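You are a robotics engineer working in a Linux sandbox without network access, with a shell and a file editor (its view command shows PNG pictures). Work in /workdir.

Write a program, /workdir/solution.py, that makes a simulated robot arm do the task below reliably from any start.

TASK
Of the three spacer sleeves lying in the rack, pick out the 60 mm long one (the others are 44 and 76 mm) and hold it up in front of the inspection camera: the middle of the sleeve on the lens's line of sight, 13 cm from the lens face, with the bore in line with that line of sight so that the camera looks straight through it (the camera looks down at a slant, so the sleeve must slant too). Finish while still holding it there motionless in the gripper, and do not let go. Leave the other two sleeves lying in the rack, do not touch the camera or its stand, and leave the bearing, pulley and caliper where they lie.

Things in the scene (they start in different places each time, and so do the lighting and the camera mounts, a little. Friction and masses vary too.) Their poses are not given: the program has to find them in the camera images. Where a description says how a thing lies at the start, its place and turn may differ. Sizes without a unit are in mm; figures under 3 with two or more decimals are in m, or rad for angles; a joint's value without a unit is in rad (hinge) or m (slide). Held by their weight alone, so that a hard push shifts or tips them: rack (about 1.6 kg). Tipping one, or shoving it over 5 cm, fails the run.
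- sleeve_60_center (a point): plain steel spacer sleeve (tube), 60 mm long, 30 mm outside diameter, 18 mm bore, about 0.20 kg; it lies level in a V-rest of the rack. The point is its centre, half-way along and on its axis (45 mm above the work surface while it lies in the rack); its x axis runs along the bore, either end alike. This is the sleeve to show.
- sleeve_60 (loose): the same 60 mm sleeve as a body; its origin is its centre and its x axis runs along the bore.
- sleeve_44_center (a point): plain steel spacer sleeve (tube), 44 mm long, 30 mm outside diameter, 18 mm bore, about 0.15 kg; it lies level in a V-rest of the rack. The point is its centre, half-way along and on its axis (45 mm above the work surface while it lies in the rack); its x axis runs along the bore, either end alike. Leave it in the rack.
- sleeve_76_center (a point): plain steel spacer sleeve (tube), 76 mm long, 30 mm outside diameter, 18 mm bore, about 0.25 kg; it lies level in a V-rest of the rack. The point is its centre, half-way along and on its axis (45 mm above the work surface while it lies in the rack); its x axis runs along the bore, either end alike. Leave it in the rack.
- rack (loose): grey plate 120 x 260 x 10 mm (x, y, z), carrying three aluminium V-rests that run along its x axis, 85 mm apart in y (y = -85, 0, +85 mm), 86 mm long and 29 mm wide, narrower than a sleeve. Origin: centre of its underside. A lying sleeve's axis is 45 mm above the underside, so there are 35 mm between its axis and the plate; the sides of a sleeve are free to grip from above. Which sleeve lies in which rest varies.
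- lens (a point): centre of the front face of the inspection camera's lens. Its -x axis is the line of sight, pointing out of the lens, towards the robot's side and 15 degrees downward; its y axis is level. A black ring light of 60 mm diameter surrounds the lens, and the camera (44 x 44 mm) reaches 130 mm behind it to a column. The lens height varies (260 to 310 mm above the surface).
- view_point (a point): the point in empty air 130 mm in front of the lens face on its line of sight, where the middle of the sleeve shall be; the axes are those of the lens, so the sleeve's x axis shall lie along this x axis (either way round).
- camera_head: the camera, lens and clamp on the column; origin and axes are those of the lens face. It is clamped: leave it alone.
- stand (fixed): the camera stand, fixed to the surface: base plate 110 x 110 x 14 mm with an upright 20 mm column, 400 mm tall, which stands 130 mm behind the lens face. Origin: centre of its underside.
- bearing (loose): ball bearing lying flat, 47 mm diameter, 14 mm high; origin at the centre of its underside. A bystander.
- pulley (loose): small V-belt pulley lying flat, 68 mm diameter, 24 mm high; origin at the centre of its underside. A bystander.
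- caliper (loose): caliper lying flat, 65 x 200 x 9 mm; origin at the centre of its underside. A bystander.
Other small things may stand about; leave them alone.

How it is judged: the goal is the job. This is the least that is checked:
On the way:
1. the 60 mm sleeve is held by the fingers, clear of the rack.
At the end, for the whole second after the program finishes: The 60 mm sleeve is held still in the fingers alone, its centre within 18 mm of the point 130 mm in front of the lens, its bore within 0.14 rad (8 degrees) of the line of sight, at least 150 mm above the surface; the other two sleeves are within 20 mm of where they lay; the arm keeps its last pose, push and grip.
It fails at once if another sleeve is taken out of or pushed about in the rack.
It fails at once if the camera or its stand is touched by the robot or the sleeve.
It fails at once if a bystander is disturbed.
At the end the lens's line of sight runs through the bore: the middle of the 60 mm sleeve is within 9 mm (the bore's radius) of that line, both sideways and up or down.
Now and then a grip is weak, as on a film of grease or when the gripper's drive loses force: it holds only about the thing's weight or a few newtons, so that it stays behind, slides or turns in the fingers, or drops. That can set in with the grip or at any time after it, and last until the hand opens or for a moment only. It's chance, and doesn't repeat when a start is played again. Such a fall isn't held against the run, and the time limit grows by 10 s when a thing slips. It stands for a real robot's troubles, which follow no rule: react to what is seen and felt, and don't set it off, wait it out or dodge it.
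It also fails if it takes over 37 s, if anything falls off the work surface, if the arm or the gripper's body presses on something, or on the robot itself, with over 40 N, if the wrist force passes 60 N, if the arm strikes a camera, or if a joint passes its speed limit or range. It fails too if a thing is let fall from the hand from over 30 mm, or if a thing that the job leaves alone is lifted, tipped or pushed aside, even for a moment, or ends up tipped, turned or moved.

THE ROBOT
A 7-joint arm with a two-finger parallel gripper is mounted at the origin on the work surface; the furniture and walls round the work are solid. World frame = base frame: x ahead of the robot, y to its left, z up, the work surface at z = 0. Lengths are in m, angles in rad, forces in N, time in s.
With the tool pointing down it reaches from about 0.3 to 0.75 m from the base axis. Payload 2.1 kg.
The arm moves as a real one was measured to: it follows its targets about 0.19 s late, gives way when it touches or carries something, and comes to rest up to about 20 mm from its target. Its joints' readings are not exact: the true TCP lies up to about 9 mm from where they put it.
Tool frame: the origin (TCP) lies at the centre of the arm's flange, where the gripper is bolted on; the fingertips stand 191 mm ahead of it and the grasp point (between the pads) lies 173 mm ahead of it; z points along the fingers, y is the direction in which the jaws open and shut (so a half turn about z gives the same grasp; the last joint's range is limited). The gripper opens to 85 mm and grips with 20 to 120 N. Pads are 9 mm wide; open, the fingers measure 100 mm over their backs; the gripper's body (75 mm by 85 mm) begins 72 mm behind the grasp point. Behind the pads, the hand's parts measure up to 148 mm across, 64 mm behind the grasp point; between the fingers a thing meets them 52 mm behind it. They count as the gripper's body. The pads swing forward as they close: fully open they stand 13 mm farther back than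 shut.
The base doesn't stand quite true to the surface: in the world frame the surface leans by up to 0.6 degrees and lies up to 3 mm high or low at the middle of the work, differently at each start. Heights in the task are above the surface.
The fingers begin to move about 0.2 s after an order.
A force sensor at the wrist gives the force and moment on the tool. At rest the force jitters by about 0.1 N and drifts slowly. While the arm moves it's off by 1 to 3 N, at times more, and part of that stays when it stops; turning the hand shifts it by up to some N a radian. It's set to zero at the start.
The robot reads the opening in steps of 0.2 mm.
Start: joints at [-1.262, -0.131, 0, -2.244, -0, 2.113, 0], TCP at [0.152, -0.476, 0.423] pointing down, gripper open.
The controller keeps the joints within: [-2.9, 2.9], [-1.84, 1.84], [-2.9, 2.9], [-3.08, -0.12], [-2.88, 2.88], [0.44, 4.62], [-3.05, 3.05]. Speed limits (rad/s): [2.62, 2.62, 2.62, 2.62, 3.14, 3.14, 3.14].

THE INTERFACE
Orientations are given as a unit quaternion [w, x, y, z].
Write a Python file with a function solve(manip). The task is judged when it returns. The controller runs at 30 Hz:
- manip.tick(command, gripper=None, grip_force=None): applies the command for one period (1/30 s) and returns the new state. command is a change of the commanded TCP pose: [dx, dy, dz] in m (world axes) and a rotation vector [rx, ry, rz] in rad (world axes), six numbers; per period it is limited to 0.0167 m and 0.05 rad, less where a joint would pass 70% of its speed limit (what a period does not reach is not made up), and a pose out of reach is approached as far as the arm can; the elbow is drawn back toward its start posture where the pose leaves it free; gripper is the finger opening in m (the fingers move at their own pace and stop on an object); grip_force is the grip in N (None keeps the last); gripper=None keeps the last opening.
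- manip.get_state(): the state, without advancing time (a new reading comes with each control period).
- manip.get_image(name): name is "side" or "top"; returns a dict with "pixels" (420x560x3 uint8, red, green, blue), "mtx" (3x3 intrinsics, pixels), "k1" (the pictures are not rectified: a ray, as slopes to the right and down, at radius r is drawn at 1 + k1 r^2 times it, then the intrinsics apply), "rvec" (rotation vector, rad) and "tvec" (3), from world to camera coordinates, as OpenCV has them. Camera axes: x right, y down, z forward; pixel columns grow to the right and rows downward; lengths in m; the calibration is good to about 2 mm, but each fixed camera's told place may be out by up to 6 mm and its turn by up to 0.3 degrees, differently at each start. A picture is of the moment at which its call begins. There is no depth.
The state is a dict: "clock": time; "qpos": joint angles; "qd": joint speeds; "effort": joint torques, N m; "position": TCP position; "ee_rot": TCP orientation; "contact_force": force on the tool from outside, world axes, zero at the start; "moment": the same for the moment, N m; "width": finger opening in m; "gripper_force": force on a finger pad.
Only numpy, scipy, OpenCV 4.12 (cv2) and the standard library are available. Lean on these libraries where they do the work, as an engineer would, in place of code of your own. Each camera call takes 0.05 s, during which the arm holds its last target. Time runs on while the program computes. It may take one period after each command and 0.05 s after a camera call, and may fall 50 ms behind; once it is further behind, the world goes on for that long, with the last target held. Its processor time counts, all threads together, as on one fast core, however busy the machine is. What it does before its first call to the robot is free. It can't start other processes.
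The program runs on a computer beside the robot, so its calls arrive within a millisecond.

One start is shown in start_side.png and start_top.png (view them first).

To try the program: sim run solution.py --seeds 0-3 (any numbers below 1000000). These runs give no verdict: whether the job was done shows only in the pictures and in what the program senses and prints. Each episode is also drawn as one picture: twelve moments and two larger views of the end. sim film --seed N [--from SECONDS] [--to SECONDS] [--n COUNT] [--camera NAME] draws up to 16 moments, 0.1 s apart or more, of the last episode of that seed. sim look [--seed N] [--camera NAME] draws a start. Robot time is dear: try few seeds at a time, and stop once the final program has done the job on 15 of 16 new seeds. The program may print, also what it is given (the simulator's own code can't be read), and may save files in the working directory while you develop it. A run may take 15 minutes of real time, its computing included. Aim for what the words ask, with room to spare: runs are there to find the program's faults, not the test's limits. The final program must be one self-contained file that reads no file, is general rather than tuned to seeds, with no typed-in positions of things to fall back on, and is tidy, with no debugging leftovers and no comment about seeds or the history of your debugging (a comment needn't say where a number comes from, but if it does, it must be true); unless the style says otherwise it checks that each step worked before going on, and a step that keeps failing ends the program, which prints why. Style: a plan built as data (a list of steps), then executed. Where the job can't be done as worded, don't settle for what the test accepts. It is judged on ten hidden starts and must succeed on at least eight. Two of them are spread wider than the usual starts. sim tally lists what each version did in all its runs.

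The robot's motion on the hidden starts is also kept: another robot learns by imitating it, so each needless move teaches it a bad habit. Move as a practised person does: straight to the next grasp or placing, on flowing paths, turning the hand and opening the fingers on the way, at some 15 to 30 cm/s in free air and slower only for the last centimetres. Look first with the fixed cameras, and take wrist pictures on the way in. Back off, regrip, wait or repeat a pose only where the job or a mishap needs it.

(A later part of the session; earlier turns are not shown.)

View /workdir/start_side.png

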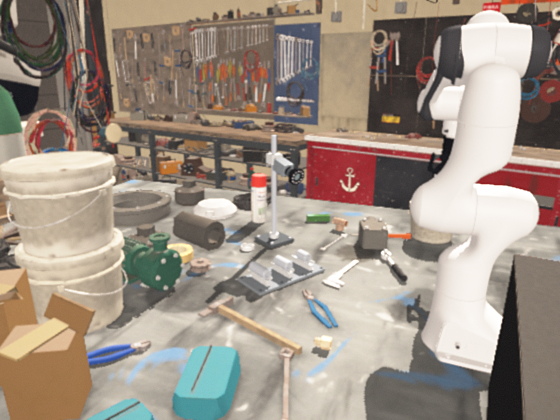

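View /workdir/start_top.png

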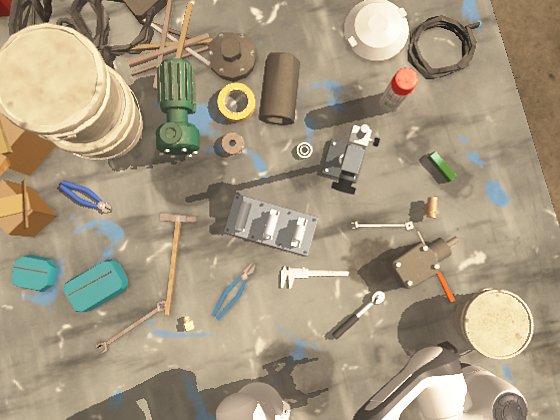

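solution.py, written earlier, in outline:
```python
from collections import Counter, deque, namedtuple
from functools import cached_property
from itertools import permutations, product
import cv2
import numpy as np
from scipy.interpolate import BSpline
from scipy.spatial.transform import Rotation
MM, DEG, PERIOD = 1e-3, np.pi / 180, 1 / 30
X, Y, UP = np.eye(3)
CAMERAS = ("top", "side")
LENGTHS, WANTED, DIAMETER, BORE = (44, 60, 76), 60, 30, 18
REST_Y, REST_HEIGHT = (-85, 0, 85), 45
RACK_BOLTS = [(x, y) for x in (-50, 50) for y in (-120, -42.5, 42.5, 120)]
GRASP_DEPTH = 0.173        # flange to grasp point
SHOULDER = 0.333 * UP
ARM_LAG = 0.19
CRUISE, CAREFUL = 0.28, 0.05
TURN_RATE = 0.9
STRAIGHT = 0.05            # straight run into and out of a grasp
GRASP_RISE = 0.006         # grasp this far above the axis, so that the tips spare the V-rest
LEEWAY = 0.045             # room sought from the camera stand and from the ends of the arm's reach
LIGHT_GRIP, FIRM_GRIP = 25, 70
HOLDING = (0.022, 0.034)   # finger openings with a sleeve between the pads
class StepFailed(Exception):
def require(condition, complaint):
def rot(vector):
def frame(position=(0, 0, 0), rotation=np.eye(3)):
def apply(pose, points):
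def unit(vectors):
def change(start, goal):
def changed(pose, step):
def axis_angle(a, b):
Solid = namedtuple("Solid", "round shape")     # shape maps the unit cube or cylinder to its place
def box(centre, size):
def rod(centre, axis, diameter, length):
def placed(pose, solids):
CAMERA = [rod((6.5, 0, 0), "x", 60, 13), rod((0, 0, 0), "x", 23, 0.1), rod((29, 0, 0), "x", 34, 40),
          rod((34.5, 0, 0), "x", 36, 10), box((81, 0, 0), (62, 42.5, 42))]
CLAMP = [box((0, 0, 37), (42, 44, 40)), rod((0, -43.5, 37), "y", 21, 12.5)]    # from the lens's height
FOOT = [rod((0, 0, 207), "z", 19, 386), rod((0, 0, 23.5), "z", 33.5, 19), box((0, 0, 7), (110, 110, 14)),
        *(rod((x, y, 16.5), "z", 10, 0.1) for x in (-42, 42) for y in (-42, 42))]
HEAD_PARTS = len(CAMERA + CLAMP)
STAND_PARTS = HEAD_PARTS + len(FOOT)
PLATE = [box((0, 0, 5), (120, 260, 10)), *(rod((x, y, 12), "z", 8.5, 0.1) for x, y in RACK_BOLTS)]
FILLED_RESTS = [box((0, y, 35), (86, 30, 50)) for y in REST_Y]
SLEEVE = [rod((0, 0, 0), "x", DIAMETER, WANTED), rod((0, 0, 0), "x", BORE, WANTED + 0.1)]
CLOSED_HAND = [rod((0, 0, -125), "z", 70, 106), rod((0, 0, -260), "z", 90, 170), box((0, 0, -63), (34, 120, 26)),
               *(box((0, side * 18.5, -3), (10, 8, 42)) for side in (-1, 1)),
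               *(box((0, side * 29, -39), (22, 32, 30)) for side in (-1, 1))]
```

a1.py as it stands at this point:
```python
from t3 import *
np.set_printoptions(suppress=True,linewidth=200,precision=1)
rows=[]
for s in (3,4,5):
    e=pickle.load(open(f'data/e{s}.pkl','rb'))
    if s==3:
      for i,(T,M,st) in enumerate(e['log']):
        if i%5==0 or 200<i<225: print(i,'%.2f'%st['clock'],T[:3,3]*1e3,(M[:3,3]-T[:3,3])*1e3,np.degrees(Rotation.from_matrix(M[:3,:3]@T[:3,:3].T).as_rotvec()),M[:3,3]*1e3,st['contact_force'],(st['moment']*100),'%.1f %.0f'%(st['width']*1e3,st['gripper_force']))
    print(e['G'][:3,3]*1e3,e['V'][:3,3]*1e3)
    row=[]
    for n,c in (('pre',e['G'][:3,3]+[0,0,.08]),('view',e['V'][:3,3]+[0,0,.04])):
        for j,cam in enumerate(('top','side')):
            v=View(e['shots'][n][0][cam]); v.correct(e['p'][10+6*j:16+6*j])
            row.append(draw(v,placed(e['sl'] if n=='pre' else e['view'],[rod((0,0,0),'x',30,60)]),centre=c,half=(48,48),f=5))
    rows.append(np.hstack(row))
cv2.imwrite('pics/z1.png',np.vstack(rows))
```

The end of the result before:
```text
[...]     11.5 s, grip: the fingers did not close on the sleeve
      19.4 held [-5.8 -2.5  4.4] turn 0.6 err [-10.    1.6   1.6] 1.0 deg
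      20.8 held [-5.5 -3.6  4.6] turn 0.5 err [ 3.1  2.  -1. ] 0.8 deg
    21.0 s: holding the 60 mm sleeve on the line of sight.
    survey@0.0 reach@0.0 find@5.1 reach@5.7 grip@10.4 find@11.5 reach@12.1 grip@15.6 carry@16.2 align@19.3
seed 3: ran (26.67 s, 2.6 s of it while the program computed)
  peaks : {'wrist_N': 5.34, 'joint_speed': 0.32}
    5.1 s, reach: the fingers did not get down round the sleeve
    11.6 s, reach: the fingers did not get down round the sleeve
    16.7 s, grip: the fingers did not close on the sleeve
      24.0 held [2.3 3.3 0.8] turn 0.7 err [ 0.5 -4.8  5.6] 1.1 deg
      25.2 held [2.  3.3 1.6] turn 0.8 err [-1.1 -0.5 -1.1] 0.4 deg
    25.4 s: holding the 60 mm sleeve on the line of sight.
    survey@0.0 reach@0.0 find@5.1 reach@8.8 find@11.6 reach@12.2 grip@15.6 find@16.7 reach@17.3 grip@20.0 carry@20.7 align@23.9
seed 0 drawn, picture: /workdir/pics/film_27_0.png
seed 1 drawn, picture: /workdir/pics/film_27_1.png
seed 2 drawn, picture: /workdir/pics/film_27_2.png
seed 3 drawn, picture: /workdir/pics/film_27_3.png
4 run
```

```bash
cd /workdir; cat > tr.py <<'E'
from solution import *
import pickle,sys
np.set_printoptions(suppress=True,linewidth=200,precision=1)
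L=pickle.load(open(f'data/{sys.argv[1]}.pkl','rb')); a,b,n=map(float,sys.argv[2:5])
def H(st): return frame(st['position'],Rotation.from_quat(np.roll(st['ee_rot'],-1)).as_matrix())@frame(.173*UP)
for st,g,trim,k in [t for t in L['ticks'] if a<=t[0]['clock']<=b][::int(n)]:
    h=H(st); c=change(g,h); print('%.2f'%st['clock'],g[:3,3]*1e3,'e',c[:3]*1e3,c[3:]/DEG,'trim',trim[:3]*1e3,trim[3:]/DEG,'F',st['contact_force'],'%.1f %.0f'%(st['width']*1e3,st['gripper_force']),{a:round(b,3) for a,b in k.items()})
E
python tr.py r1 0 5 3; python tr.py r2 10 11.6 1; python tr.py r2 15.6 21 3
```

```text
0.67 [ 152.7 -474.   247.5] e [-0.9 -1.7  0.4] [-0. -0. -0.] trim [0. 0. 0.] [0. 0. 0.] F [-0.2  0.1  0. ] 85.5 0 {'gripper': 0.066}
0.77 [ 155.4 -469.   246.4] e [-3.7 -6.7  1.3] [ 0.  0. -0.] trim [-0. -0. -0.] [0. 0. 0.] F [0.1 0.1 0.2] 85.5 0 {'gripper': 0.066}
0.87 [ 160.3 -460.1  244.6] e [ -8.2 -14.5   2.2] [ 0.1  0.1 -0.1] trim [ 0.2  0.3 -0. ] [-0. -0. -0.] F [-0.3 -0.2 -0.1] 81.8 0 {'gripper': 0.066}
0.97 [ 167.8 -446.3  241.7] e [-13.8 -25.    2.4] [ 0.5  0.3 -0.3] trim [0.8 1.3 0.1] [-0.1 -0.  -0. ] F [-0.1 -0.4 -0. ] 67.2 0 {'gripper': 0.066}
1.07 [ 177.6 -428.5  238. ] e [-19.1 -35.3   2. ] [ 1.   0.6 -0.7] trim [1.8 2.7 0.6] [-0.2 -0.1 -0.1] F [-1.5 -1.2  0.1] 66.0 0 {'gripper': 0.066}
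1.17 [ 189.7 -406.3  233.5] e [-22.  -44.9   2.4] [ 1.4  0.9 -1.8] trim [3.1 4.2 1.4] [-0.4 -0.2 -0.3] F [-1.8 -1.6 -1.4] 66.0 0 {'gripper': 0.066}
1.27 [ 202.8 -382.4  228.5] e [-21.3 -50.6   3.7] [ 1.6  1.1 -3.3] trim [4.1 5.6 2.4] [-0.6 -0.3 -0.4] F [ 0.1 -0.1  0.3] 66.0 0 {'gripper': 0.066}
1.37 [ 215.9 -358.4  223.6] e [-18.  -51.2   5.5] [ 1.7  1.3 -4.7] trim [4.3 7.  3.2] [-0.8 -0.4 -0.5] F [1.3 0.3 1.2] 66.0 0 {'gripper': 0.066}
1.47 [ 229.  -334.5  218.6] e [-14.7 -48.9   7.4] [ 1.6  1.5 -6.2] trim [3.6 8.5 3.5] [-1.  -0.5 -0.5] F [ 1.2  1.3 -1.1] 66.0 0 {'gripper': 0.066}
1.57 [ 242.1 -310.5  213.7] e [-13.  -45.6   9.1] [ 1.5  1.7 -7.9] trim [2.3 9.9 3.3] [-1.2 -0.7 -0.4] F [ 0.4  1.2 -0.3] 66.0 0 {'gripper': 0.066}
1.67 [ 255.2 -286.6  208.7] e [-13.  -42.2  10.1] [ 1.2  1.9 -9.5] trim [ 0.8 11.4  2.8] [-1.4 -0.8 -0.2] F [-0.9  2.4  0.2] 66.0 0 {'gripper': 0.066}
1.77 [ 267.9 -263.4  203.9] e [-14.  -38.4  10.2] [  1.    1.9 -10.2] trim [-0.6 12.6  2.1] [-1.6 -1.   0. ] F [-0.4  1.9  0.8] 66.0 0 {'gripper': 0.066}
1.87 [ 280.  -241.1  199.3] e [-15.5 -34.4   9.5] [  0.8   1.8 -10.4] trim [-1.7 13.1  1.5] [-1.6 -1.2  0.2] F [0.5 2.  3.8] 66.0 0 {'gripper': 0.066}
1.97 [ 291.9 -219.4  194.8] e [-17.4 -31.1   8.6] [  0.6   1.7 -10.4] trim [-2.2 13.1  0.9] [-1.7 -1.4  0.4] F [0.8 3.4 1. ] 66.0 0 {'gripper': 0.066}
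2.07 [ 303.7 -197.9  190.4] e [-19.3 -29.    7.8] [  0.4   1.5 -10.3] trim [-2.1 12.5  0.5] [-1.7 -1.5  0.6] F [0.8 2.9 0.5] 66.0 0 {'gripper': 0.066}
2.17 [ 315.4 -176.4  185.9] e [-20.8 -28.3   7.5] [  0.3   1.3 -10.2] trim [-1.6 11.7  0.3] [-1.6 -1.5  0.8] F [ 2.1  3.5 -0.4] 66.0 0 {'gripper': 0.066}
2.27 [ 327.3 -154.6  181.4] e [-22.  -28.8   7.4] [  0.2   1.1 -10. ] trim [-0.8 10.7  0.1] [-1.5 -1.6  1. ] F [2.3 3.  1.5] 66.0 0 {'gripper': 0.066}
2.37 [ 339.6 -132.2  176.8] e [-22.8 -30.3   7.7] [ 0.1  0.9 -9.8] trim [ 0.3  9.9 -0.1] [-1.4 -1.5  1.3] F [1.8 3.8 1.4] 66.0 0 {'gripper': 0.066}
2.47 [ 352.4 -108.8  171.9] e [-24.  -32.5   9. ] [ 0.1  0.7 -9.7] trim [ 1.4  9.2 -0.3] [-1.2 -1.5  1.5] F [1.2 2.9 0.6] 66.0 0 {'gripper': 0.066}
2.57 [365.5 -84.8 167. ] e [-25.2 -34.8  11.3] [-0.1  0.4 -9.3] trim [ 2.7  8.8 -0.9] [-1.1 -1.4  1.7] F [ 0.9  4.5 -0.3] 66.0 0 {'gripper': 0.066}
2.67 [378.6 -60.9 161.9] e [-25.7 -36.1  13.3] [-0.2  0.1 -8.6] trim [ 4.1  8.7 -2. ] [-0.9 -1.2  1.9] F [0.8 4.7 2.9] 66.0 0 {'gripper': 0.066}
2.77 [391.7 -37.1 156.2] e [-26.7 -36.9  13.9] [-0.3 -0.2 -7.7] trim [ 5.5  8.8 -3.4] [-0.7 -1.   2.1] F [-0.2  4.9  2.1] 66.0 0 {'gripper': 0.066}
2.87 [404.9 -13.6 149.7] e [-28.9 -37.5  13.5] [-0.5 -0.3 -6.5] trim [ 7.   9.1 -4.7] [-0.5 -0.8  2.3] F [0.6 6.2 0.5] 66.0 0 {'gripper': 0.066}
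2.97 [418.1   9.5 142.1] e [-30.1 -37.9  14.3] [-0.7 -0.3 -5.1] trim [ 8.4  9.7 -5.6] [-0.3 -0.6  2.5] F [-1.1  5.3  1. ] 66.0 0 {'gripper': 0.066}
3.07 [430.5  30.3 133.1] e [-28.9 -36.2  16.6] [-0.8 -0.4 -3.5] trim [ 9.8 10.5 -6.4] [-0.1 -0.3  2.6] F [-0.7  5.3  0.5] 66.0 0 {'gripper': 0.066}
3.17 [441.2  47.2 122.1] e [-25.6 -30.4  20.1] [-0.7 -0.5 -1.5] trim [11.3 11.4 -7.3] [ 0.1 -0.2  2.7] F [-0.   6.2  1.5] 66.0 0 {'gripper': 0.066}
3.27 [448.9  56.2 106.6] e [-19.7 -18.7  26.3] [-0.5 -0.5  0.7] trim [12.7 12.1 -8.5] [0.3 0.  2.5] F [0.4 6.8 0.4] 66.0 0 {'gripper': 0.066}
3.37 [452.7  57.2  90.2] e [-11.4  -4.2  30.8] [-0.5 -0.5  2.2] trim [14.1 12.3 -9.8] [0.5 0.2 2.3] F [-0.5  6.7  0.8] 66.0 0 {'gripper': 0.066}
3.47 [455.7  58.   77.3] e [-5.2  3.6 27.9] [-0.5 -0.3  2.8] trim [ 14.8  11.8 -11.3] [0.6 0.3 2.1] F [0.4 6.9 1.6] 66.0 0 {'gripper': 0.066}
3.57 [458.1  58.6  67.2] e [-1.8  6.9 19.9] [-0.2  0.   2.9] trim [ 14.6  10.5 -12.6] [0.7 0.3 1.9] F [-0.7  6.4 -0.6] 66.0 0 {'gripper': 0.066}
3.67 [459.9  59.1  59.3] e [ 0.   7.1 10.9] [0.1 0.4 2.8] trim [ 14.   9. -13.] [0.7 0.3 1.7] F [-0.4  6.6 -0.3] 66.0 0 {'gripper': 0.066}
3.77 [461.2  59.4  53.6] e [1.4 5.6 2.8] [0.3 0.7 2.6] trim [ 13.3   7.6 -12.2] [0.7 0.2 1.4] F [0.5 6.5 0. ] 66.0 0 {'gripper': 0.066}
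3.87 [461.9  59.6  50.7] e [ 2.7  4.  -4.2] [0.5 0.8 2.3] trim [ 12.4   6.3 -10.7] [ 0.6 -0.   1.2] F [-0.1  5.9 -0.2] 66.0 0 {'gripper': 0.066}
3.97 [461.9  59.6  50.7] e [  3.9   3.1 -10.1] [0.5 0.8 2.1] trim [11.4  5.4 -9.3] [ 0.4 -0.2  1. ] F [ 0.1  6.1 -0.5] 66.0 0 {'gripper': 0.066}
4.07 [461.9  59.6  50.7] e [  4.5   2.6 -12.2] [0.5 0.7 1.8] trim [10.3  4.6 -7.9] [ 0.3 -0.4  0.8] F [0.3 6.3 0.6] 66.0 0 {'gripper': 0.066}
4.17 [461.9  59.6  50.7] e [  5.4   2.7 -11.9] [0.5 0.5 1.7] trim [ 9.2  4.  -6.4] [ 0.2 -0.6  0.6] F [0.  6.  0.9] 66.0 0 {'gripper': 0.066}
4.27 [461.9  59.6  50.7] e [  6.    3.  -11.6] [0.4 0.4 1.5] trim [ 7.9  3.4 -5. ] [ 0.1 -0.7  0.4] F [0.2 5.9 0.9] 66.0 0 {'gripper': 0.066}
4.37 [461.9  59.6  50.7] e [  6.5   3.1 -11.5] [0.4 0.3 1.3] trim [ 6.4  2.6 -3.5] [-0.  -0.8  0.2] F [0.1 5.9 1.3] 66.0 0 {'gripper': 0.066}
4.47 [461.9  59.6  50.7] e [  6.7   2.9 -11.3] [0.4 0.2 1.1] trim [ 5.   1.9 -2.1] [-0.1 -0.8  0. ] F [-0.   6.1  0.6] 66.0 0 {'gripper': 0.066}
4.57 [461.9  59.6  50.7] e [  7.3   2.5 -10.5] [0.3 0.1 0.9] trim [ 3.5  1.3 -0.7] [-0.2 -0.9 -0.2] F [0.4 6.  0.9] 66.0 0 {'gripper': 0.066}
4.67 [461.9  59.6  50.7] e [ 7.5  1.9 -9.3] [0.2 0.  0.7] trim [2.1 0.7 0.8] [-0.3 -0.9 -0.4] F [0.3 5.7 0.7] 66.0 0 {'gripper': 0.066}
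4.77 [461.9  59.6  50.7] e [ 6.9  1.3 -7.9] [ 0.2 -0.1  0.4] trim [1.1 0.4 1.7] [-0.3 -0.9 -0.5] F [0.4 6.1 0.8] 66.0 0 {'gripper': 0.066}
4.87 [461.9  59.6  50.7] e [ 5.8  0.8 -6.4] [ 0.1 -0.2  0.3] trim [1.1 0.4 1.7] [-0.3 -0.9 -0.5] F [0.4 6.  0.9] 66.0 0 {'gripper': 0.066}
4.97 [461.9  59.6  50.7] e [ 5.   0.6 -5.2] [ 0.  -0.3  0.2] trim [1.1 0.4 1.7] [-0.3 -0.9 -0.5] F [-0.   5.5  0.9] 66.0 0 {'gripper': 0.066}
10.03 [630.3  -4.8  49.2] e [ 3.6 -1.3 -5.2] [-0.5  0.2 -1.9] trim [9.5 2.6 1.4] [ 1.4 -0.9 -1.8] F [-0.7  0.3  0.5] 54.1 0 {'gripper': 0.054}
10.06 [630.3  -4.8  49.2] e [ 3.9 -1.3 -5.2] [-0.5  0.1 -1.9] trim [9.2 2.7 1.9] [ 1.4 -1.  -1.8] F [-0.3 -0.3  0.7] 54.1 0 {'gripper': 0.054}
10.09 [630.3  -4.8  49.2] e [ 4.2 -1.2 -5.2] [-0.5  0.  -1.9] trim [8.9 2.8 2.3] [ 1.4 -1.  -1.7] F [-0.2 -0.5  0.4] 54.1 0 {'gripper': 0.054}
10.12 [630.3  -4.8  49.2] e [ 4.5 -1.3 -5.1] [-0.4 -0.  -1.9] trim [8.6 2.9 2.7] [ 1.5 -1.  -1.6] F [-0.3 -0.5  0.3] 54.1 0 {'gripper': 0.054}
10.16 [630.3  -4.8  49.2] e [ 4.7 -1.3 -5.2] [-0.4 -0.1 -2. ] trim [8.2 3.  3.1] [ 1.5 -1.  -1.5] F [-0.5 -0.2  0.1] 54.1 0 {'gripper': 0.054}
10.19 [630.3  -4.8  49.2] e [ 4.9 -1.2 -5.1] [-0.3 -0.1 -1.9] trim [7.8 3.1 3.5] [ 1.5 -1.  -1.5] F [-0.6 -0.6  0.1] 54.1 0 {'gripper': 0.054}
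10.22 [630.3  -4.8  49.2] e [ 5.1 -1.1 -5.1] [-0.3 -0.1 -2. ] trim [7.4 3.2 3.9] [ 1.6 -0.9 -1.4] F [-0.3 -0.5 -0. ] 54.1 0 {'gripper': 0.054}
10.26 [630.3  -4.8  49.2] e [ 5.1 -1.1 -5. ] [-0.3 -0.2 -2. ] trim [7.  3.2 4.3] [ 1.6 -0.9 -1.3] F [-0.4 -0.7  0.2] 54.1 0 {'gripper': 0.054}
10.29 [630.3  -4.8  49.2] e [ 5.3 -1.  -4.9] [-0.2 -0.2 -2. ] trim [6.6 3.3 4.7] [ 1.6 -0.9 -1.3] F [-0.3 -0.7 -0.2] 54.1 0 {'gripper': 0.054}
10.32 [630.3  -4.8  49.2] e [ 5.4 -0.9 -4.6] [-0.2 -0.2 -2. ] trim [6.2 3.4 5.1] [ 1.6 -0.9 -1.2] F [-0.1 -0.7 -0.3] 54.1 0 {'gripper': 0.054}
10.36 [630.3  -4.8  49.2] e [ 5.5 -0.8 -4.3] [-0.1 -0.2 -2. ] trim [5.8 3.5 5.5] [ 1.7 -0.9 -1.1] F [-0.2 -0.7  0.1] 54.1 0 {'gripper': 0.054}
10.39 [630.3  -4.8  49.2] e [ 5.7 -0.6 -3.9] [-0.1 -0.3 -2. ] trim [5.3 3.6 5.8] [ 1.7 -0.9 -1.1] F [-0.6 -0.3  0.2] 54.1 0 {'gripper': 0.054}
10.43 [630.3  -4.8  49.2] e [ 5.8 -0.3 -3.5] [-0.1 -0.3 -2. ] trim [4.9 3.6 6.1] [ 1.7 -0.9 -1. ] F [-0.6 -0.5  0.1] 54.1 0 {'gripper': np.float64(0.052), 'grip_force': 25}
10.46 [630.3  -4.8  49.2] e [ 6.1 -0.1 -3.1] [-0.  -0.3 -2. ] trim [4.9 3.6 6.1] [ 1.7 -0.9 -1. ] F [-0.4 -0.5  0.3] 54.1 0 {'gripper': np.float64(0.05), 'grip_force': 25}
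10.49 [630.3  -4.8  49.2] e [ 6.2  0.1 -2.7] [ 0.  -0.4 -2. ] trim [4.9 3.6 6.1] [ 1.7 -0.9 -1. ] F [-0.6 -0.5 -0. ] 54.1 0 {'gripper': np.float64(0.048), 'grip_force': 25}
10.53 [630.3  -4.8  49.2] e [ 6.5  0.3 -2.2] [ 0.  -0.4 -2. ] trim [4.9 3.6 6.1] [ 1.7 -0.9 -1. ] F [-0.4 -0.2 -0.1] 54.1 0 {'gripper': np.float64(0.046), 'grip_force': 25}
10.56 [630.3  -4.8  49.2] e [ 6.7  0.5 -1.7] [ 0.1 -0.5 -2. ] trim [4.9 3.6 6.1] [ 1.7 -0.9 -1. ] F [-0.2 -0.4  0.1] 54.1 0 {'gripper': np.float64(0.044), 'grip_force': 25}
10.59 [630.3  -4.8  49.2] e [ 6.8  0.8 -1.4] [ 0.1 -0.5 -2. ] trim [4.9 3.6 6.1] [ 1.7 -0.9 -1. ] F [-0.4 -0.5  0.3] 54.1 0 {'gripper': np.float64(0.042), 'grip_force': 25}
10.62 [630.3  -4.8  49.2] e [ 7.   0.9 -1. ] [ 0.1 -0.5 -2. ] trim [4.9 3.6 6.1] [ 1.7 -0.9 -1. ] F [-0.3 -0.3  0.1] 52.2 0 {'gripper': np.float64(0.04), 'grip_force': 25}
10.66 [630.3  -4.8  49.2] e [ 7.1  1.  -0.8] [ 0.2 -0.5 -2. ] trim [4.9 3.6 6.1] [ 1.7 -0.9 -1. ] F [-0.1 -0.2 -0.1] 50.3 0 {'gripper': np.float64(0.038), 'grip_force': 25}
10.69 [630.3  -4.8  49.2] e [ 7.1  1.2 -0.7] [ 0.2 -0.5 -2. ] trim [4.9 3.6 6.1] [ 1.7 -0.9 -1. ] F [-0.  -0.1  0.5] 48.3 0 {'gripper': np.float64(0.036), 'grip_force': 25}
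10.72 [630.3  -4.8  49.2] e [ 7.2  1.2 -0.6] [ 0.2 -0.6 -2. ] trim [4.9 3.6 6.1] [ 1.7 -0.9 -1. ] F [-0.1 -0.   0.2] 46.2 0 {'gripper': np.float64(0.034), 'grip_force': 25}
10.76 [630.3  -4.8  49.2] e [ 7.2  1.3 -0.5] [ 0.2 -0.6 -2. ] trim [4.9 3.6 6.1] [ 1.7 -0.9 -1. ] F [-0.3 -0.1  0.1] 44.2 0 {'gripper': np.float64(0.032), 'grip_force': 25}
10.79 [630.3  -4.8  49.2] e [ 7.2  1.3 -0.6] [ 0.2 -0.6 -2. ] trim [4.9 3.6 6.1] [ 1.7 -0.9 -1. ] F [-0.3 -0.4  0.2] 42.3 0 {'gripper': np.float64(0.03), 'grip_force': 25}
10.82 [630.3  -4.8  49.2] e [ 7.2  1.3 -0.6] [ 0.3 -0.5 -2. ] trim [4.9 3.6 6.1] [ 1.7 -0.9 -1. ] F [-0.2 -0.4  0. ] 40.3 0 {'gripper': np.float64(0.028), 'grip_force': 25}
10.86 [630.3  -4.8  49.2] e [ 7.2  1.4 -0.7] [ 0.3 -0.5 -2. ] trim [4.9 3.6 6.1] [ 1.7 -0.9 -1. ] F [-0.4 -0.4  0.3] 38.4 0 {'gripper': np.float64(0.026), 'grip_force': 25}
10.89 [630.3  -4.8  49.2] e [ 7.1  1.4 -0.7] [ 0.3 -0.5 -2. ] trim [4.9 3.6 6.1] [ 1.7 -0.9 -1. ] F [-0.2 -0.5  0.4] 36.2 0 {'gripper': np.float64(0.024), 'grip_force': 25}
10.93 [630.3  -4.8  49.2] e [ 7.1  1.5 -0.8] [ 0.3 -0.5 -2. ] trim [4.9 3.6 6.1] [ 1.7 -0.9 -1. ] F [-0.2 -0.6  0.2] 34.3 0 {'gripper': np.float64(0.022), 'grip_force': 25}
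10.96 [630.3  -4.8  49.2] e [ 7.1  1.5 -0.8] [ 0.3 -0.5 -2. ] trim [4.9 3.6 6.1] [ 1.7 -0.9 -1. ] F [-0.1 -0.6  0.2] 32.3 0 {'gripper': np.float64(0.02), 'grip_force': 25}
10.99 [630.3  -4.8  49.2] e [ 7.1  1.5 -0.8] [ 0.3 -0.5 -2. ] trim [4.9 3.6 6.1] [ 1.7 -0.9 -1. ] F [ 0.  -0.6  0.1] 30.4 0 {'gripper': np.float64(0.018), 'grip_force': 25}
11.03 [630.3  -4.8  49.2] e [ 7.1  1.5 -0.9] [ 0.3 -0.5 -2. ] trim [4.9 3.6 6.1] [ 1.7 -0.9 -1. ] F [-0.2 -0.5  0.3] 28.2 0 {'gripper': np.float64(0.016), 'grip_force': 25}
11.06 [630.3  -4.8  49.2] e [ 7.1  1.6 -0.9] [ 0.3 -0.5 -2. ] trim [4.9 3.6 6.1] [ 1.7 -0.9 -1. ] F [-0.3 -0.6  0.2] 26.3 0 {'gripper': 0.0}
11.09 [630.3  -4.8  49.2] e [ 7.1  1.5 -0.9] [ 0.4 -0.5 -2. ] trim [4.9 3.6 6.1] [ 1.7 -0.9 -1. ] F [-0.4 -0.5  0.1] 24.3 0 {'gripper': 0.0}
11.12 [630.3  -4.8  49.2] e [ 7.1  1.6 -0.9] [ 0.4 -0.5 -2. ] trim [4.9 3.6 6.1] [ 1.7 -0.9 -1. ] F [-0.2 -0.5  0.3] 22.3 0 {'gripper': 0.0}
11.16 [630.3  -4.8  49.2] e [ 7.   1.6 -1. ] [ 0.4 -0.5 -2. ] trim [4.9 3.6 6.1] [ 1.7 -0.9 -1. ] F [-0.3 -0.4  0.3] 20.2 0 {'gripper': 0.0}
11.19 [630.3  -4.8  49.2] e [ 7.   1.7 -1. ] [ 0.4 -0.5 -2. ] trim [4.9 3.6 6.1] [ 1.7 -0.9 -1. ] F [-0.2 -0.6  0.3] 18.3 0 {'gripper': 0.0}
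11.22 [630.3  -4.8  49.2] e [ 7.   1.8 -1. ] [ 0.4 -0.5 -2. ] trim [4.9 3.6 6.1] [ 1.7 -0.9 -1. ] F [-0.1 -0.6  0.3] 16.3 0 {'gripper': 0.0}
11.26 [630.3  -4.8  49.2] e [ 7.   1.8 -1.1] [ 0.4 -0.5 -2. ] trim [4.9 3.6 6.1] [ 1.7 -0.9 -1. ] F [-0.2 -0.5  0.2] 12.5 0 {'gripper': 0.0}
11.29 [630.3  -4.8  49.2] e [ 7.   1.8 -1.1] [ 0.4 -0.5 -2. ] trim [4.9 3.6 6.1] [ 1.7 -0.9 -1. ] F [-0.3 -0.4  0.4] 7.6 0 {'gripper': 0.0}
11.32 [630.3  -4.8  49.2] e [ 7.   1.8 -1.1] [ 0.4 -0.5 -2. ] trim [4.9 3.6 6.1] [ 1.7 -0.9 -1. ] F [-0.4 -0.5  0.2] 2.6 0 {'gripper': 0.0}
11.36 [630.3  -4.8  49.2] e [ 6.9  1.8 -1.2] [ 0.5 -0.5 -2. ] trim [4.9 3.6 6.1] [ 1.7 -0.9 -1. ] F [-0.4 -0.7  0.2] 0.3 0 {'gripper': 0.0}
11.39 [630.3  -4.8  49.2] e [ 6.9  1.9 -1.2] [ 0.5 -0.5 -2. ] trim [4.9 3.6 6.1] [ 1.7 -0.9 -1. ] F [-0.5 -0.6  0.3] 0.0 0 {'gripper': 0.0}
11.43 [630.3  -4.8  49.2] e [ 6.9  1.9 -1.2] [ 0.5 -0.5 -2. ] trim [4.9 3.6 6.1] [ 1.7 -0.9 -1. ] F [-0.4 -0.5  0.3] 0.0 0 {'gripper': 0.0}
11.46 [630.3  -4.8  49.2] e [ 6.9  2.  -1.2] [ 0.5 -0.5 -2. ] trim [4.9 3.6 6.1] [ 1.7 -0.9 -1. ] F [-0.3 -0.4  0.3] 0.0 0 {'gripper': 0.0}
11.49 [630.3  -4.8  49.2] e [ 6.9  2.  -1.2] [ 0.5 -0.5 -2. ] trim [4.9 3.6 6.1] [ 1.7 -0.9 -1. ] F [-0.5 -0.5  0.1] 0.0 0 {'gripper': 0.0}
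11.53 [630.3  -4.8  49.2] e [ 6.9  2.  -1.3] [ 0.5 -0.5 -2. ] trim [4.9 3.6 6.1] [ 1.7 -0.9 -1. ] F [-0.3 -0.5  0.1] 0.0 0 {'gripper': 0.0}
11.56 [630.3  -4.8  49.2] e [ 6.9  2.1 -1.3] [ 0.5 -0.5 -2. ] trim [4.9 3.6 6.1] [ 1.7 -0.9 -1. ] F [-0.3 -0.5  0.3] 0.0 0 {'gripper': 0.054}
11.59 [630.3  -4.8  49.2] e [ 6.9  2.1 -1.3] [ 0.5 -0.5 -2. ] trim [4.9 3.6 6.1] [ 1.7 -0.9 -1. ] F [-0.2 -0.5  0.2] 0.0 0 {'gripper': 0.054}
15.62 [640.6  59.9  50.6] e [ 1.9 -0.1  0.9] [-0.2 -0.7  2. ] trim [8.1 1.8 1.1] [ 0.1 -0.5  1.2] F [-0.7  1.9  0.5] 66.0 0 {'gripper': np.float64(0.05), 'grip_force': 25}
15.72 [640.6  59.9  50.6] e [ 2.1 -0.1  1.1] [-0.2 -0.7  1.9] trim [8.1 1.8 1.1] [ 0.1 -0.5  1.2] F [-0.7  1.8  0.4] 66.0 0 {'gripper': np.float64(0.044), 'grip_force': 25}
15.82 [640.6  59.9  50.6] e [ 2.1 -0.1  1.1] [-0.2 -0.7  1.8] trim [8.1 1.8 1.1] [ 0.1 -0.5  1.2] F [-0.6  2.   0.2] 57.5 0 {'gripper': np.float64(0.038), 'grip_force': 25}
15.93 [640.6  59.9  50.6] e [ 2.2 -0.1  1.1] [-0.2 -0.7  1.7] trim [8.1 1.8 1.1] [ 0.1 -0.5  1.2] F [-0.6  1.9  0.4] 44.4 0 {'gripper': np.float64(0.032), 'grip_force': 25}
16.02 [640.6  59.9  50.6] e [ 2.1 -0.1  0.9] [-0.2 -0.7  1.7] trim [8.1 1.8 1.1] [ 0.1 -0.5  1.2] F [-0.8  1.8  0.4] 38.4 0 {'gripper': np.float64(0.026), 'grip_force': 25}
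16.12 [640.6  57.8  50.6] e [2.3 0.8 1. ] [-0.2 -0.7  1.5] trim [8.1 1.8 1.1] [ 0.1 -0.5  1.2] F [-0.7  1.1 -0. ] 32.3 0 {'gripper': np.float64(0.02), 'grip_force': 25}
16.23 [640.6  57.8  50.6] e [ 2.8 -0.7  1.2] [-0.2 -0.7  1.3] trim [8.1 1.8 1.1] [ 0.1 -0.5  1.2] F [-1.   2.   0.8] 28.4 26 {'gripper': 0.0}
16.32 [639.9  57.8  53.5] e [ 3.5 -0.6 -1.7] [-0.2 -0.7  1.3] trim [7.7 2.  0.9] [ 0.1 -0.4  1.1] F [-0.5  1.5  1.1] 28.4 26 {'grip_force': 25}
16.43 [638.7  57.8  58.3] e [ 4.8 -0.6 -6.5] [-0.1 -0.7  1.2] trim [7.  2.2 0.7] [ 0.1 -0.2  0.9] F [-0.8  1.3  0.9] 28.4 26 {'grip_force': 25}
16.52 [637.   57.8  65. ] e [  6.5  -0.6 -13. ] [-0.1 -0.7  1. ] trim [6.2 2.3 1. ] [ 0.2 -0.   0.7] F [-0.8  0.9 -0. ] 28.4 26 {'grip_force': 25}
16.62 [634.9  57.8  73.5] e [  8.8  -0.4 -21.3] [ 0.  -0.7  0.9] trim [5.  2.5 2.2] [0.2 0.1 0.4] F [-0.5  1.5 -2. ] 28.4 26 {'grip_force': 25}
16.73 [632.2  57.7  84. ] e [ 10.8  -0.3 -29.9] [ 0.1 -0.5  0.8] trim [3.6 2.5 3.7] [0.2 0.3 0.3] F [-0.7  0.4 -3.9] 28.4 26 {'grip_force': 25}
16.82 [629.1  57.7  96.4] e [ 13.3  -0.2 -36.4] [ 0.1 -0.1  0.9] trim [2.2 2.6 5.1] [0.2 0.4 0.1] F [-1.2  1.4 -2.7] 28.4 26 {'grip_force': 25}
16.93 [624.4  53.7 109.6] e [ 18.1   5.  -37.8] [0.1 0.3 1.5] trim [0.7 2.6 6.5] [ 0.2  0.4 -0. ] F [-0.6  1.5 -1.6] 26.3 74 {'grip_force': 70}
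17.02 [618.1  44.2 121.7] e [ 23.8  14.9 -34.4] [0.1 0.6 2.4] trim [-0.7  2.2  8. ] [ 0.2  0.5 -0.2] F [ 1.3  2.6 -2.1] 26.3 74 {'grip_force': 70}
17.12 [610.9  31.6 133.3] e [ 27.6  23.7 -29.4] [0.1 1.  3.4] trim [-2.2  1.3  9.4] [ 0.2  0.5 -0.4] F [-0.6  3.9 -2.7] 26.3 74 {'grip_force': 70}
17.23 [602.9  16.4 144.7] e [ 29.6  29.2 -25.3] [0.2 1.5 4.2] trim [-3.6 -0.2 10.9] [ 0.2  0.5 -0.6] F [-0.1  3.5 -2.2] 26.3 74 {'grip_force': 70}
17.32 [594.1  -0.9 156.2] e [ 30.1  32.3 -22.8] [0.4 2.2 4.8] trim [-5.  -1.6 12.3] [ 0.2  0.5 -0.8] F [ 0.3  3.5 -1.5] 26.3 74 {'grip_force': 70}
17.43 [584.5 -19.9 168.5] e [ 29.2  34.2 -22.3] [0.7 3.2 5.4] trim [-6.5 -3.1 13.5] [ 0.2  0.4 -1. ] F [-0.1  3.1 -2.4] 26.3 74 {'grip_force': 70}
17.52 [574.2 -40.4 181.7] e [ 27.7  35.  -22.8] [0.7 4.3 5.9] trim [-7.9 -4.5 14.5] [ 0.1  0.2 -1.3] F [-0.8  2.9 -1.8] 26.3 74 {'grip_force': 70}
17.62 [563.4 -61.8 195.4] e [ 26.3  34.5 -22.9] [0.6 5.  6. ] trim [-9.4 -5.5 15.3] [ 0.1 -0.  -1.5] F [-0.2  1.3 -0.3] 26.3 74 {'grip_force': 70}
17.73 [553.5 -81.5 208.2] e [ 24.   31.1 -21.1] [0.4 4.9 5.4] trim [-10.8  -6.   15.8] [ 0.1 -0.2 -1.7] F [-0.3  0.8 -2.9] 26.3 74 {'grip_force': 70}
17.82 [544.7 -99.  219.4] e [ 19.7  25.8 -18. ] [0.3 4.3 4.2] trim [-12.2  -6.   16.1] [ 0.2 -0.4 -1.8] F [ 0.6  1.9 -1.3] 26.3 74 {'grip_force': 70}
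17.93 [ 537.1 -114.2  229.2] e [ 14.3  20.7 -14.4] [0.4 3.6 2.8] trim [-13.4  -5.5  16.1] [ 0.2 -0.7 -1.9] F [-1.6  0.8 -1.7] 26.3 74 {'grip_force': 70}
18.02 [ 530.6 -127.1  237.5] e [  8.6  16.9 -10.9] [0.5 2.9 1.5] trim [-13.6  -4.7  15.7] [ 0.2 -0.9 -1.9] F [-1.5 -0.3 -0.6] 26.3 74 {'grip_force': 70}
18.12 [ 525.3 -137.7  244.4] e [ 3.6 14.3 -7.7] [0.5 2.1 0.5] trim [-13.   -3.9  15.1] [ 0.1 -1.1 -1.8] F [-0.4  1.5 -1.3] 26.3 74 {'grip_force': 70}
18.23 [ 521.1 -146.   249.7] e [-0.1 12.2 -5. ] [ 0.7  1.4 -0.5] trim [-11.6  -3.4  14.3] [-0.  -1.3 -1.6] F [ 0.4  0.9 -1.7] 26.3 74 {'grip_force': 70}
18.32 [ 518.  -152.1  253.6] e [-2.7 10.1 -2.8] [ 0.8  0.8 -1.4] trim [-10.2  -3.2  13.4] [-0.2 -1.5 -1.4] F [ 0.2  1.2 -0.9] 26.3 74 {'grip_force': 70}
18.43 [ 516.3 -155.5  255.8] e [-4.6  7.5 -0.7] [ 0.8  0.3 -2.1] trim [-8.7 -3.3 12.5] [-0.4 -1.6 -1.2] F [-0.6  1.5 -0.9] 26.3 74 {'grip_force': 70}
18.52 [ 515.4 -157.3  256.9] e [-5.6  4.5  0.8] [ 0.7 -0.1 -2.3] trim [-7.3 -3.6 11.7] [-0.5 -1.6 -1. ] F [-0.2  2.1 -2.7] 26.3 74 {}
18.62 [ 515.4 -157.3  256.9] e [-6.3  1.3  2. ] [ 0.5 -0.2 -2.2] trim [-5.9 -3.8 11.1] [-0.7 -1.6 -0.8] F [-0.4  1.2 -1.5] 26.3 74 {}
18.73 [ 515.4 -157.3  256.9] e [-6.4 -0.4  2.3] [ 0.4 -0.3 -2. ] trim [-4.4 -3.9 10.5] [-0.8 -1.5 -0.6] F [ 0.   1.5 -1.6] 26.3 74 {}
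18.82 [ 515.4 -157.3  256.9] e [-6.3 -1.1  2.5] [ 0.2 -0.3 -1.8] trim [-3.  -3.7 10. ] [-0.9 -1.5 -0.4] F [-0.1  1.8 -1.9] 26.3 74 {}
18.93 [ 515.4 -157.3  256.9] e [-6.1 -1.5  2.8] [ 0.1 -0.3 -1.6] trim [-1.5 -3.4  9.3] [-0.9 -1.4 -0.2] F [-0.3  1.5 -2. ] 26.3 74 {}
19.02 [ 515.4 -157.3  256.9] e [-6.  -1.5  3. ] [-0.1 -0.3 -1.3] trim [-0.1 -3.   8.7] [-0.9 -1.3  0. ] F [-0.5  1.5 -2. ] 26.3 74 {}
19.12 [ 515.4 -157.3  256.9] e [-5.7 -1.   3.1] [-0.3 -0.3 -1.1] trim [ 1.3 -2.7  7.9] [-0.9 -1.2  0.2] F [-0.2  1.4 -1.5] 26.3 74 {}
19.23 [ 515.4 -157.3  256.9] e [-5.2 -0.2  2.6] [-0.3 -0.3 -0.8] trim [ 2.6 -2.5  7.2] [-0.8 -1.2  0.4] F [-0.3  1.4 -1.4] 26.3 74 {}
19.32 [ 515.4 -157.3  256.9] e [-4.7  0.5  1.7] [-0.2 -0.2 -0.6] trim [ 3.8 -2.6  6.6] [-0.7 -1.1  0.6] F [-0.5  1.5 -1.5] 26.3 74 {}
19.72 [ 516.9 -158.9  257.4] e [-5.3  2.7 -2. ] [-0.2 -0.2 -0.3] trim [ 4.8 -2.8  6.7] [-0.7 -1.1  0.7] F [-0.3  1.2 -1.6] 26.3 74 {}
19.82 [ 519.3 -161.7  258.2] e [-7.7  5.4 -2.8] [-0.2 -0.5 -0.5] trim [ 5.8 -3.   7.1] [-0.7 -1.1  0.7] F [-0.6  1.6 -1.7] 26.3 74 {}
19.92 [ 519.7 -162.1  258.3] e [-6.9  5.3 -2.4] [-0.  -0.5 -0.2] trim [ 6.9 -3.6  7.5] [-0.7 -1.   0.8] F [-1.1  1.8 -2.1] 26.3 74 {}
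20.02 [ 519.7 -162.1  258.3] e [-4.6  3.5 -1.2] [-0.  -0.5 -0. ] trim [ 8.2 -4.4  8. ] [-0.7 -0.9  0.8] F [-0.7  1.  -1.5] 26.3 74 {}
20.12 [ 519.7 -162.1  258.3] e [-2.3  1.6 -0.4] [-0.  -0.6  0.1] trim [ 9.1 -5.1  8.2] [-0.7 -0.8  0.8] F [-0.2  1.5 -1.5] 26.3 74 {}
20.22 [ 519.7 -162.1  258.3] e [-0.5  0.  -0.2] [-0.  -0.6  0.1] trim [ 9.5 -5.4  8.3] [-0.7 -0.7  0.8] F [-0.3  1.5 -2. ] 26.3 74 {}
20.32 [ 519.7 -162.1  258.3] e [ 0.9 -0.9 -0.1] [-0.1 -0.6  0.1] trim [ 9.5 -5.3  8.3] [-0.7 -0.5  0.7] F [-0.3  1.3 -1.5] 26.3 74 {}
20.42 [ 519.7 -162.1  258.3] e [ 1.9 -1.1 -0.1] [-0.1 -0.5  0.1] trim [ 9.2 -5.   8.3] [-0.6 -0.4  0.7] F [-0.5  1.3 -1.7] 26.3 74 {}
20.52 [ 519.7 -162.1  258.3] e [ 2.5 -1.  -0.2] [-0.1 -0.5  0.1] trim [ 8.7 -4.8  8.4] [-0.6 -0.3  0.7] F [-0.5  1.3 -1.9] 26.3 74 {}
20.62 [ 519.7 -162.1  258.3] e [ 2.8 -0.7 -0.2] [-0.1 -0.5  0.1] trim [ 8.  -4.6  8.4] [-0.6 -0.1  0.6] F [-0.3  1.5 -1.8] 26.3 74 {}
20.96 [ 519.7 -162.1  258.3] e [ 2.9 -0.4 -0. ] [-0.1 -0.5  0.1] trim [ 7.3 -4.4  8.4] [-0.6 -0.   0.6] F [-0.3  1.2 -1.7] 26.3 74 {}
```

```bash
cd /workdir; cat > idn.py <<'E'
from solution import *
import pickle
np.set_printoptions(suppress=True,linewidth=200,precision=3)
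DH=[(0,.333,0),(0,0,-90),(0,.316,90),(.0825,0,90),(-.0825,.384,-90),(0,0,90),(.088,.107,90)]
def fk(q):
    T=np.eye(4);Z=[];P=[]
    for (a,d,al),t in zip(DH,q):
        T=T@frame((a,0,0),rot(al*DEG*X))@frame((0,0,d),rot(t*UP));Z.append(T[:3,2]);P.append(T[:3,3])
    Z=np.array(Z);return T,np.vstack([np.cross(Z,T[:3,3]-np.array(P)).T,Z.T])
def F(st): return frame(st['position'],Rotation.from_quat(np.roll(st['ee_rot'],-1)).as_matrix())
runs=[]
for s in (3,4,5):
    L=pickle.load(open(f'data/e{s}.pkl','rb'))['log']; runs.append([(l[2],l[0]@frame(-.173*UP)) for l in L])
for s in range(4):
    L=pickle.load(open(f'data/r{s}.pkl','rb'))['ticks']; o=[];tr=np.zeros(6)
    for st,g,t,k in L: o.append((st,changed(g,t)@frame(-.173*UP)))
    runs.append(o)
pickle.dump(runs,open('data/runs.pkl','wb'))
if __name__=='__main__':
  print(change(fk(runs[0][100][0]['qpos'])[0],F(runs[0][100][0])))
  for d in range(0,5):
    A=[];B=[]
    for r in runs:
        for i in range(6,len(r)-2):
            if r[i+1][0]['clock']-r[i-5][0]['clock']>0.21: continue
            st=r[i][0];T,J=fk(st['qpos']); e=change(F(st),r[i-d][1]); qd=st['qd']; qdd=(r[i+1][0]['qd']-r[i-1][0]['qd'])*15
            if np.abs(qd).max()<.02: continue
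            A.append(np.hstack([J*qd,J*np.tanh(qd/.01),J*qdd,J])); B.append(e)
    W=np.array([1,1,1,.2,.2,.2]); A=np.array(A)*W[:,None];B=np.array(B)*W
    x=np.linalg.lstsq(A.reshape(-1,28),B.ravel(),rcond=None)[0]; print(d,(A@x-B).std(0)*1e3,B.std(0)*1e3); print(x.reshape(4,7))
E
python idn.py
```

```text
[ 0.  0. -0.  0.  0.  0.]
0 [4.545 3.76  5.024 2.038 2.398 2.251] [18.158 24.911 18.124  3.657  4.454 17.081]
[[ 0.167  0.238  0.163  0.245  0.179  0.231  0.189]
 [ 0.006  0.012  0.004  0.011  0.007  0.013  0.021]
 [ 0.01   0.022  0.013  0.019  0.006  0.017  0.011]
 [-0.006 -0.004  0.008 -0.001  0.001  0.001 -0.   ]]
1 [4.168 3.376 4.6   1.869 2.273 1.965] [16.033 20.907 15.868  3.424  3.875 14.484]
[[ 0.138  0.21   0.135  0.214  0.148  0.201  0.157]
 [ 0.006  0.011  0.004  0.01   0.008  0.013  0.021]
 [ 0.006  0.017  0.01   0.014  0.004  0.013  0.006]
 [-0.007 -0.003  0.008  0.     0.     0.     0.   ]]
2 [3.895 3.125 4.3   1.735 2.189 1.797] [13.969 16.918 13.608  3.204  3.32  11.897]
[[ 0.107  0.181  0.105  0.183  0.117  0.17   0.125]
 [ 0.006  0.01   0.003  0.01   0.008  0.013  0.021]
 [ 0.003  0.012  0.007  0.009  0.001  0.009  0.003]
 [-0.007 -0.003  0.008  0.001 -0.001 -0.     0.001]]
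3 [3.712 2.978 4.107 1.635 2.138 1.717] [12.007 12.98  11.357  3.002  2.807  9.341]
[[ 0.076  0.151  0.075  0.152  0.085  0.139  0.093]
 [ 0.006  0.01   0.003  0.01   0.008  0.013  0.021]
 [ 0.001  0.008  0.004  0.005 -0.001  0.005 -0.001]
 [-0.007 -0.002  0.009  0.002 -0.001 -0.001  0.002]]
4 [3.604 2.909 3.996 1.568 2.112 1.702] [10.216  9.181  9.141  2.825  2.367  6.869]
[[ 0.044  0.12   0.044  0.119  0.053  0.107  0.059]
 [ 0.006  0.009  0.003  0.01   0.008  0.013  0.021]
 [-0.     0.005  0.003  0.002 -0.002  0.002 -0.003]
 [-0.007 -0.002  0.009  0.003 -0.002 -0.001  0.002]]
```

```bash
cd /workdir; cat > idn2.py <<'E'
from idn import *
from scipy.optimize import least_squares
def data(d):
  D=[]
  for n,r in enumerate(runs):
    for i in range(7,len(r)-2):
        if r[i+1][0]['clock']-r[i-5][0]['clock']>0.21: continue
        st=r[i][0];T,J=fk(st['qpos']); qd=st['qd']
        if np.abs(qd).max()<.03 or st['clock']>12: continue
        D.append((n,J,qd,(r[i+1][0]['qd']-r[i-1][0]['qd'])*15,change(F(st),r[i-d][1]),st['contact_force'][2]*(st['gripper_force']>10)))
  return [np.array(x) for x in zip(*D)]
W=np.array([1,1,1,.2,.2,.2])
Kq=np.array([40,30,50,25,35,25,10.]);Dq=np.array([4,6,5,5,3,2,1.])
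for d in (1,2,3,4):
  n,J,qd,qdd,e,fz=data(d); Jt=J.transpose(0,2,1)
  def res(p):
    K=np.diag(Kq)+Jt@(np.repeat(p[:2],3)[:,None]*J); Dm=np.diag(p[25:32])+Jt@(np.repeat(p[2:4],3)[:,None]*J)
    tau=(Dm@qd[...,None])[...,0]+p[4:11]*np.tanh(qd/.01)+p[11:18]*qdd+p[18:25]+(Jt@(np.repeat(p[32:34],3)[:,None]*J)@qdd[...,None])[...,0]-J[:,2]*np.minimum(np.abs(fz)*100,2)[:,None]*-1
    return (((J@np.linalg.solve(K,tau[...,None]))[...,0]-e)*W).ravel()
  r=least_squares(res,np.r_[400,15,37,2,np.full(7,.5),np.full(7,.2),np.zeros(7),Dq,3,.05],x_scale='jac')
  R=r.fun.reshape(-1,6)*1e3; print(d,R.std(0),r.x[:4],r.x[32:]); print(r.x[4:32].reshape(4,7))
  if d==3:
    for k in range(7): print(k,R[n==k].mean(0),R[n==k].std(0))
E
python idn2.py
```

```text
1 [2.486 3.07  2.831 1.032 1.092 1.537] [262.893  13.406  23.808   2.367] [2.009 0.094]
[[ 1.101  1.065  1.005  0.773  0.996  0.54   0.532]
 [ 0.228  0.962  0.809  0.315 -0.21   0.019  0.039]
 [-0.222 -0.272  0.643  0.181 -0.07   0.049  0.037]
 [ 6.367  7.376  7.897  7.446  3.86   3.334  1.358]]
2 [2.234 2.833 2.547 0.95  1.039 1.419] [289.623  13.061  20.098   1.862] [1.819 0.029]
[[ 1.063  1.027  0.887  0.806  0.981  0.55   0.525]
 [ 0.01   0.762  0.53   0.111 -0.202 -0.03   0.009]
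 [-0.256 -0.287  0.668  0.27  -0.112  0.037  0.042]
 [ 4.998  6.58   6.239  6.545  2.827  2.539  1.062]]
3 [2.09  2.698 2.355 0.909 1.026 1.384] [315.564  12.785  14.482   1.382] [ 1.638 -0.02 ]
[[ 1.029  0.992  0.782  0.836  0.963  0.557  0.515]
 [-0.167  0.575  0.292 -0.089 -0.195 -0.068 -0.018]
 [-0.284 -0.307  0.691  0.352 -0.145  0.028  0.045]
 [ 3.595  5.755  4.529  5.64   1.77   1.736  0.761]]
0 [-0.456  1.542  0.029  0.376  0.477 -0.354] [2.211 1.529 1.94  0.771 1.161 1.225]
1 [-1.869 -4.803  0.735 -0.182  0.248  0.329] [2.528 2.1   2.271 0.954 0.921 1.308]
2 [ 0.067  1.22  -0.009  0.279  0.23  -0.334] [1.957 1.449 1.575 0.772 0.989 1.926]
3 [-0.574 -0.579  2.423 -0.342 -0.011  0.279] [1.551 1.623 2.573 1.022 1.188 1.361]
4 [ 0.934  0.687 -0.459  0.236 -0.155  0.199] [1.162 1.894 1.393 0.635 0.885 1.19 ]
5 [ 0.99   0.24  -2.08   0.007 -0.116  0.133] [1.674 1.615 2.297 1.167 0.808 1.275]
6 [ 0.904  0.637 -0.599  0.388 -0.018  0.084] [1.258 1.698 1.515 0.628 0.995 1.082]
4 [2.041 2.639 2.243 0.901 1.042 1.407] [339.927  12.589   6.948   0.924] [ 1.541 -0.055]
[[ 0.996  0.959  0.686  0.861  0.943  0.56   0.503]
 [-0.305  0.402  0.1   -0.283 -0.187 -0.094 -0.041]
 [-0.304 -0.33   0.707  0.422 -0.17   0.022  0.047]
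 [ 2.165  4.905  2.796  4.742  0.692  0.927  0.453]]
```

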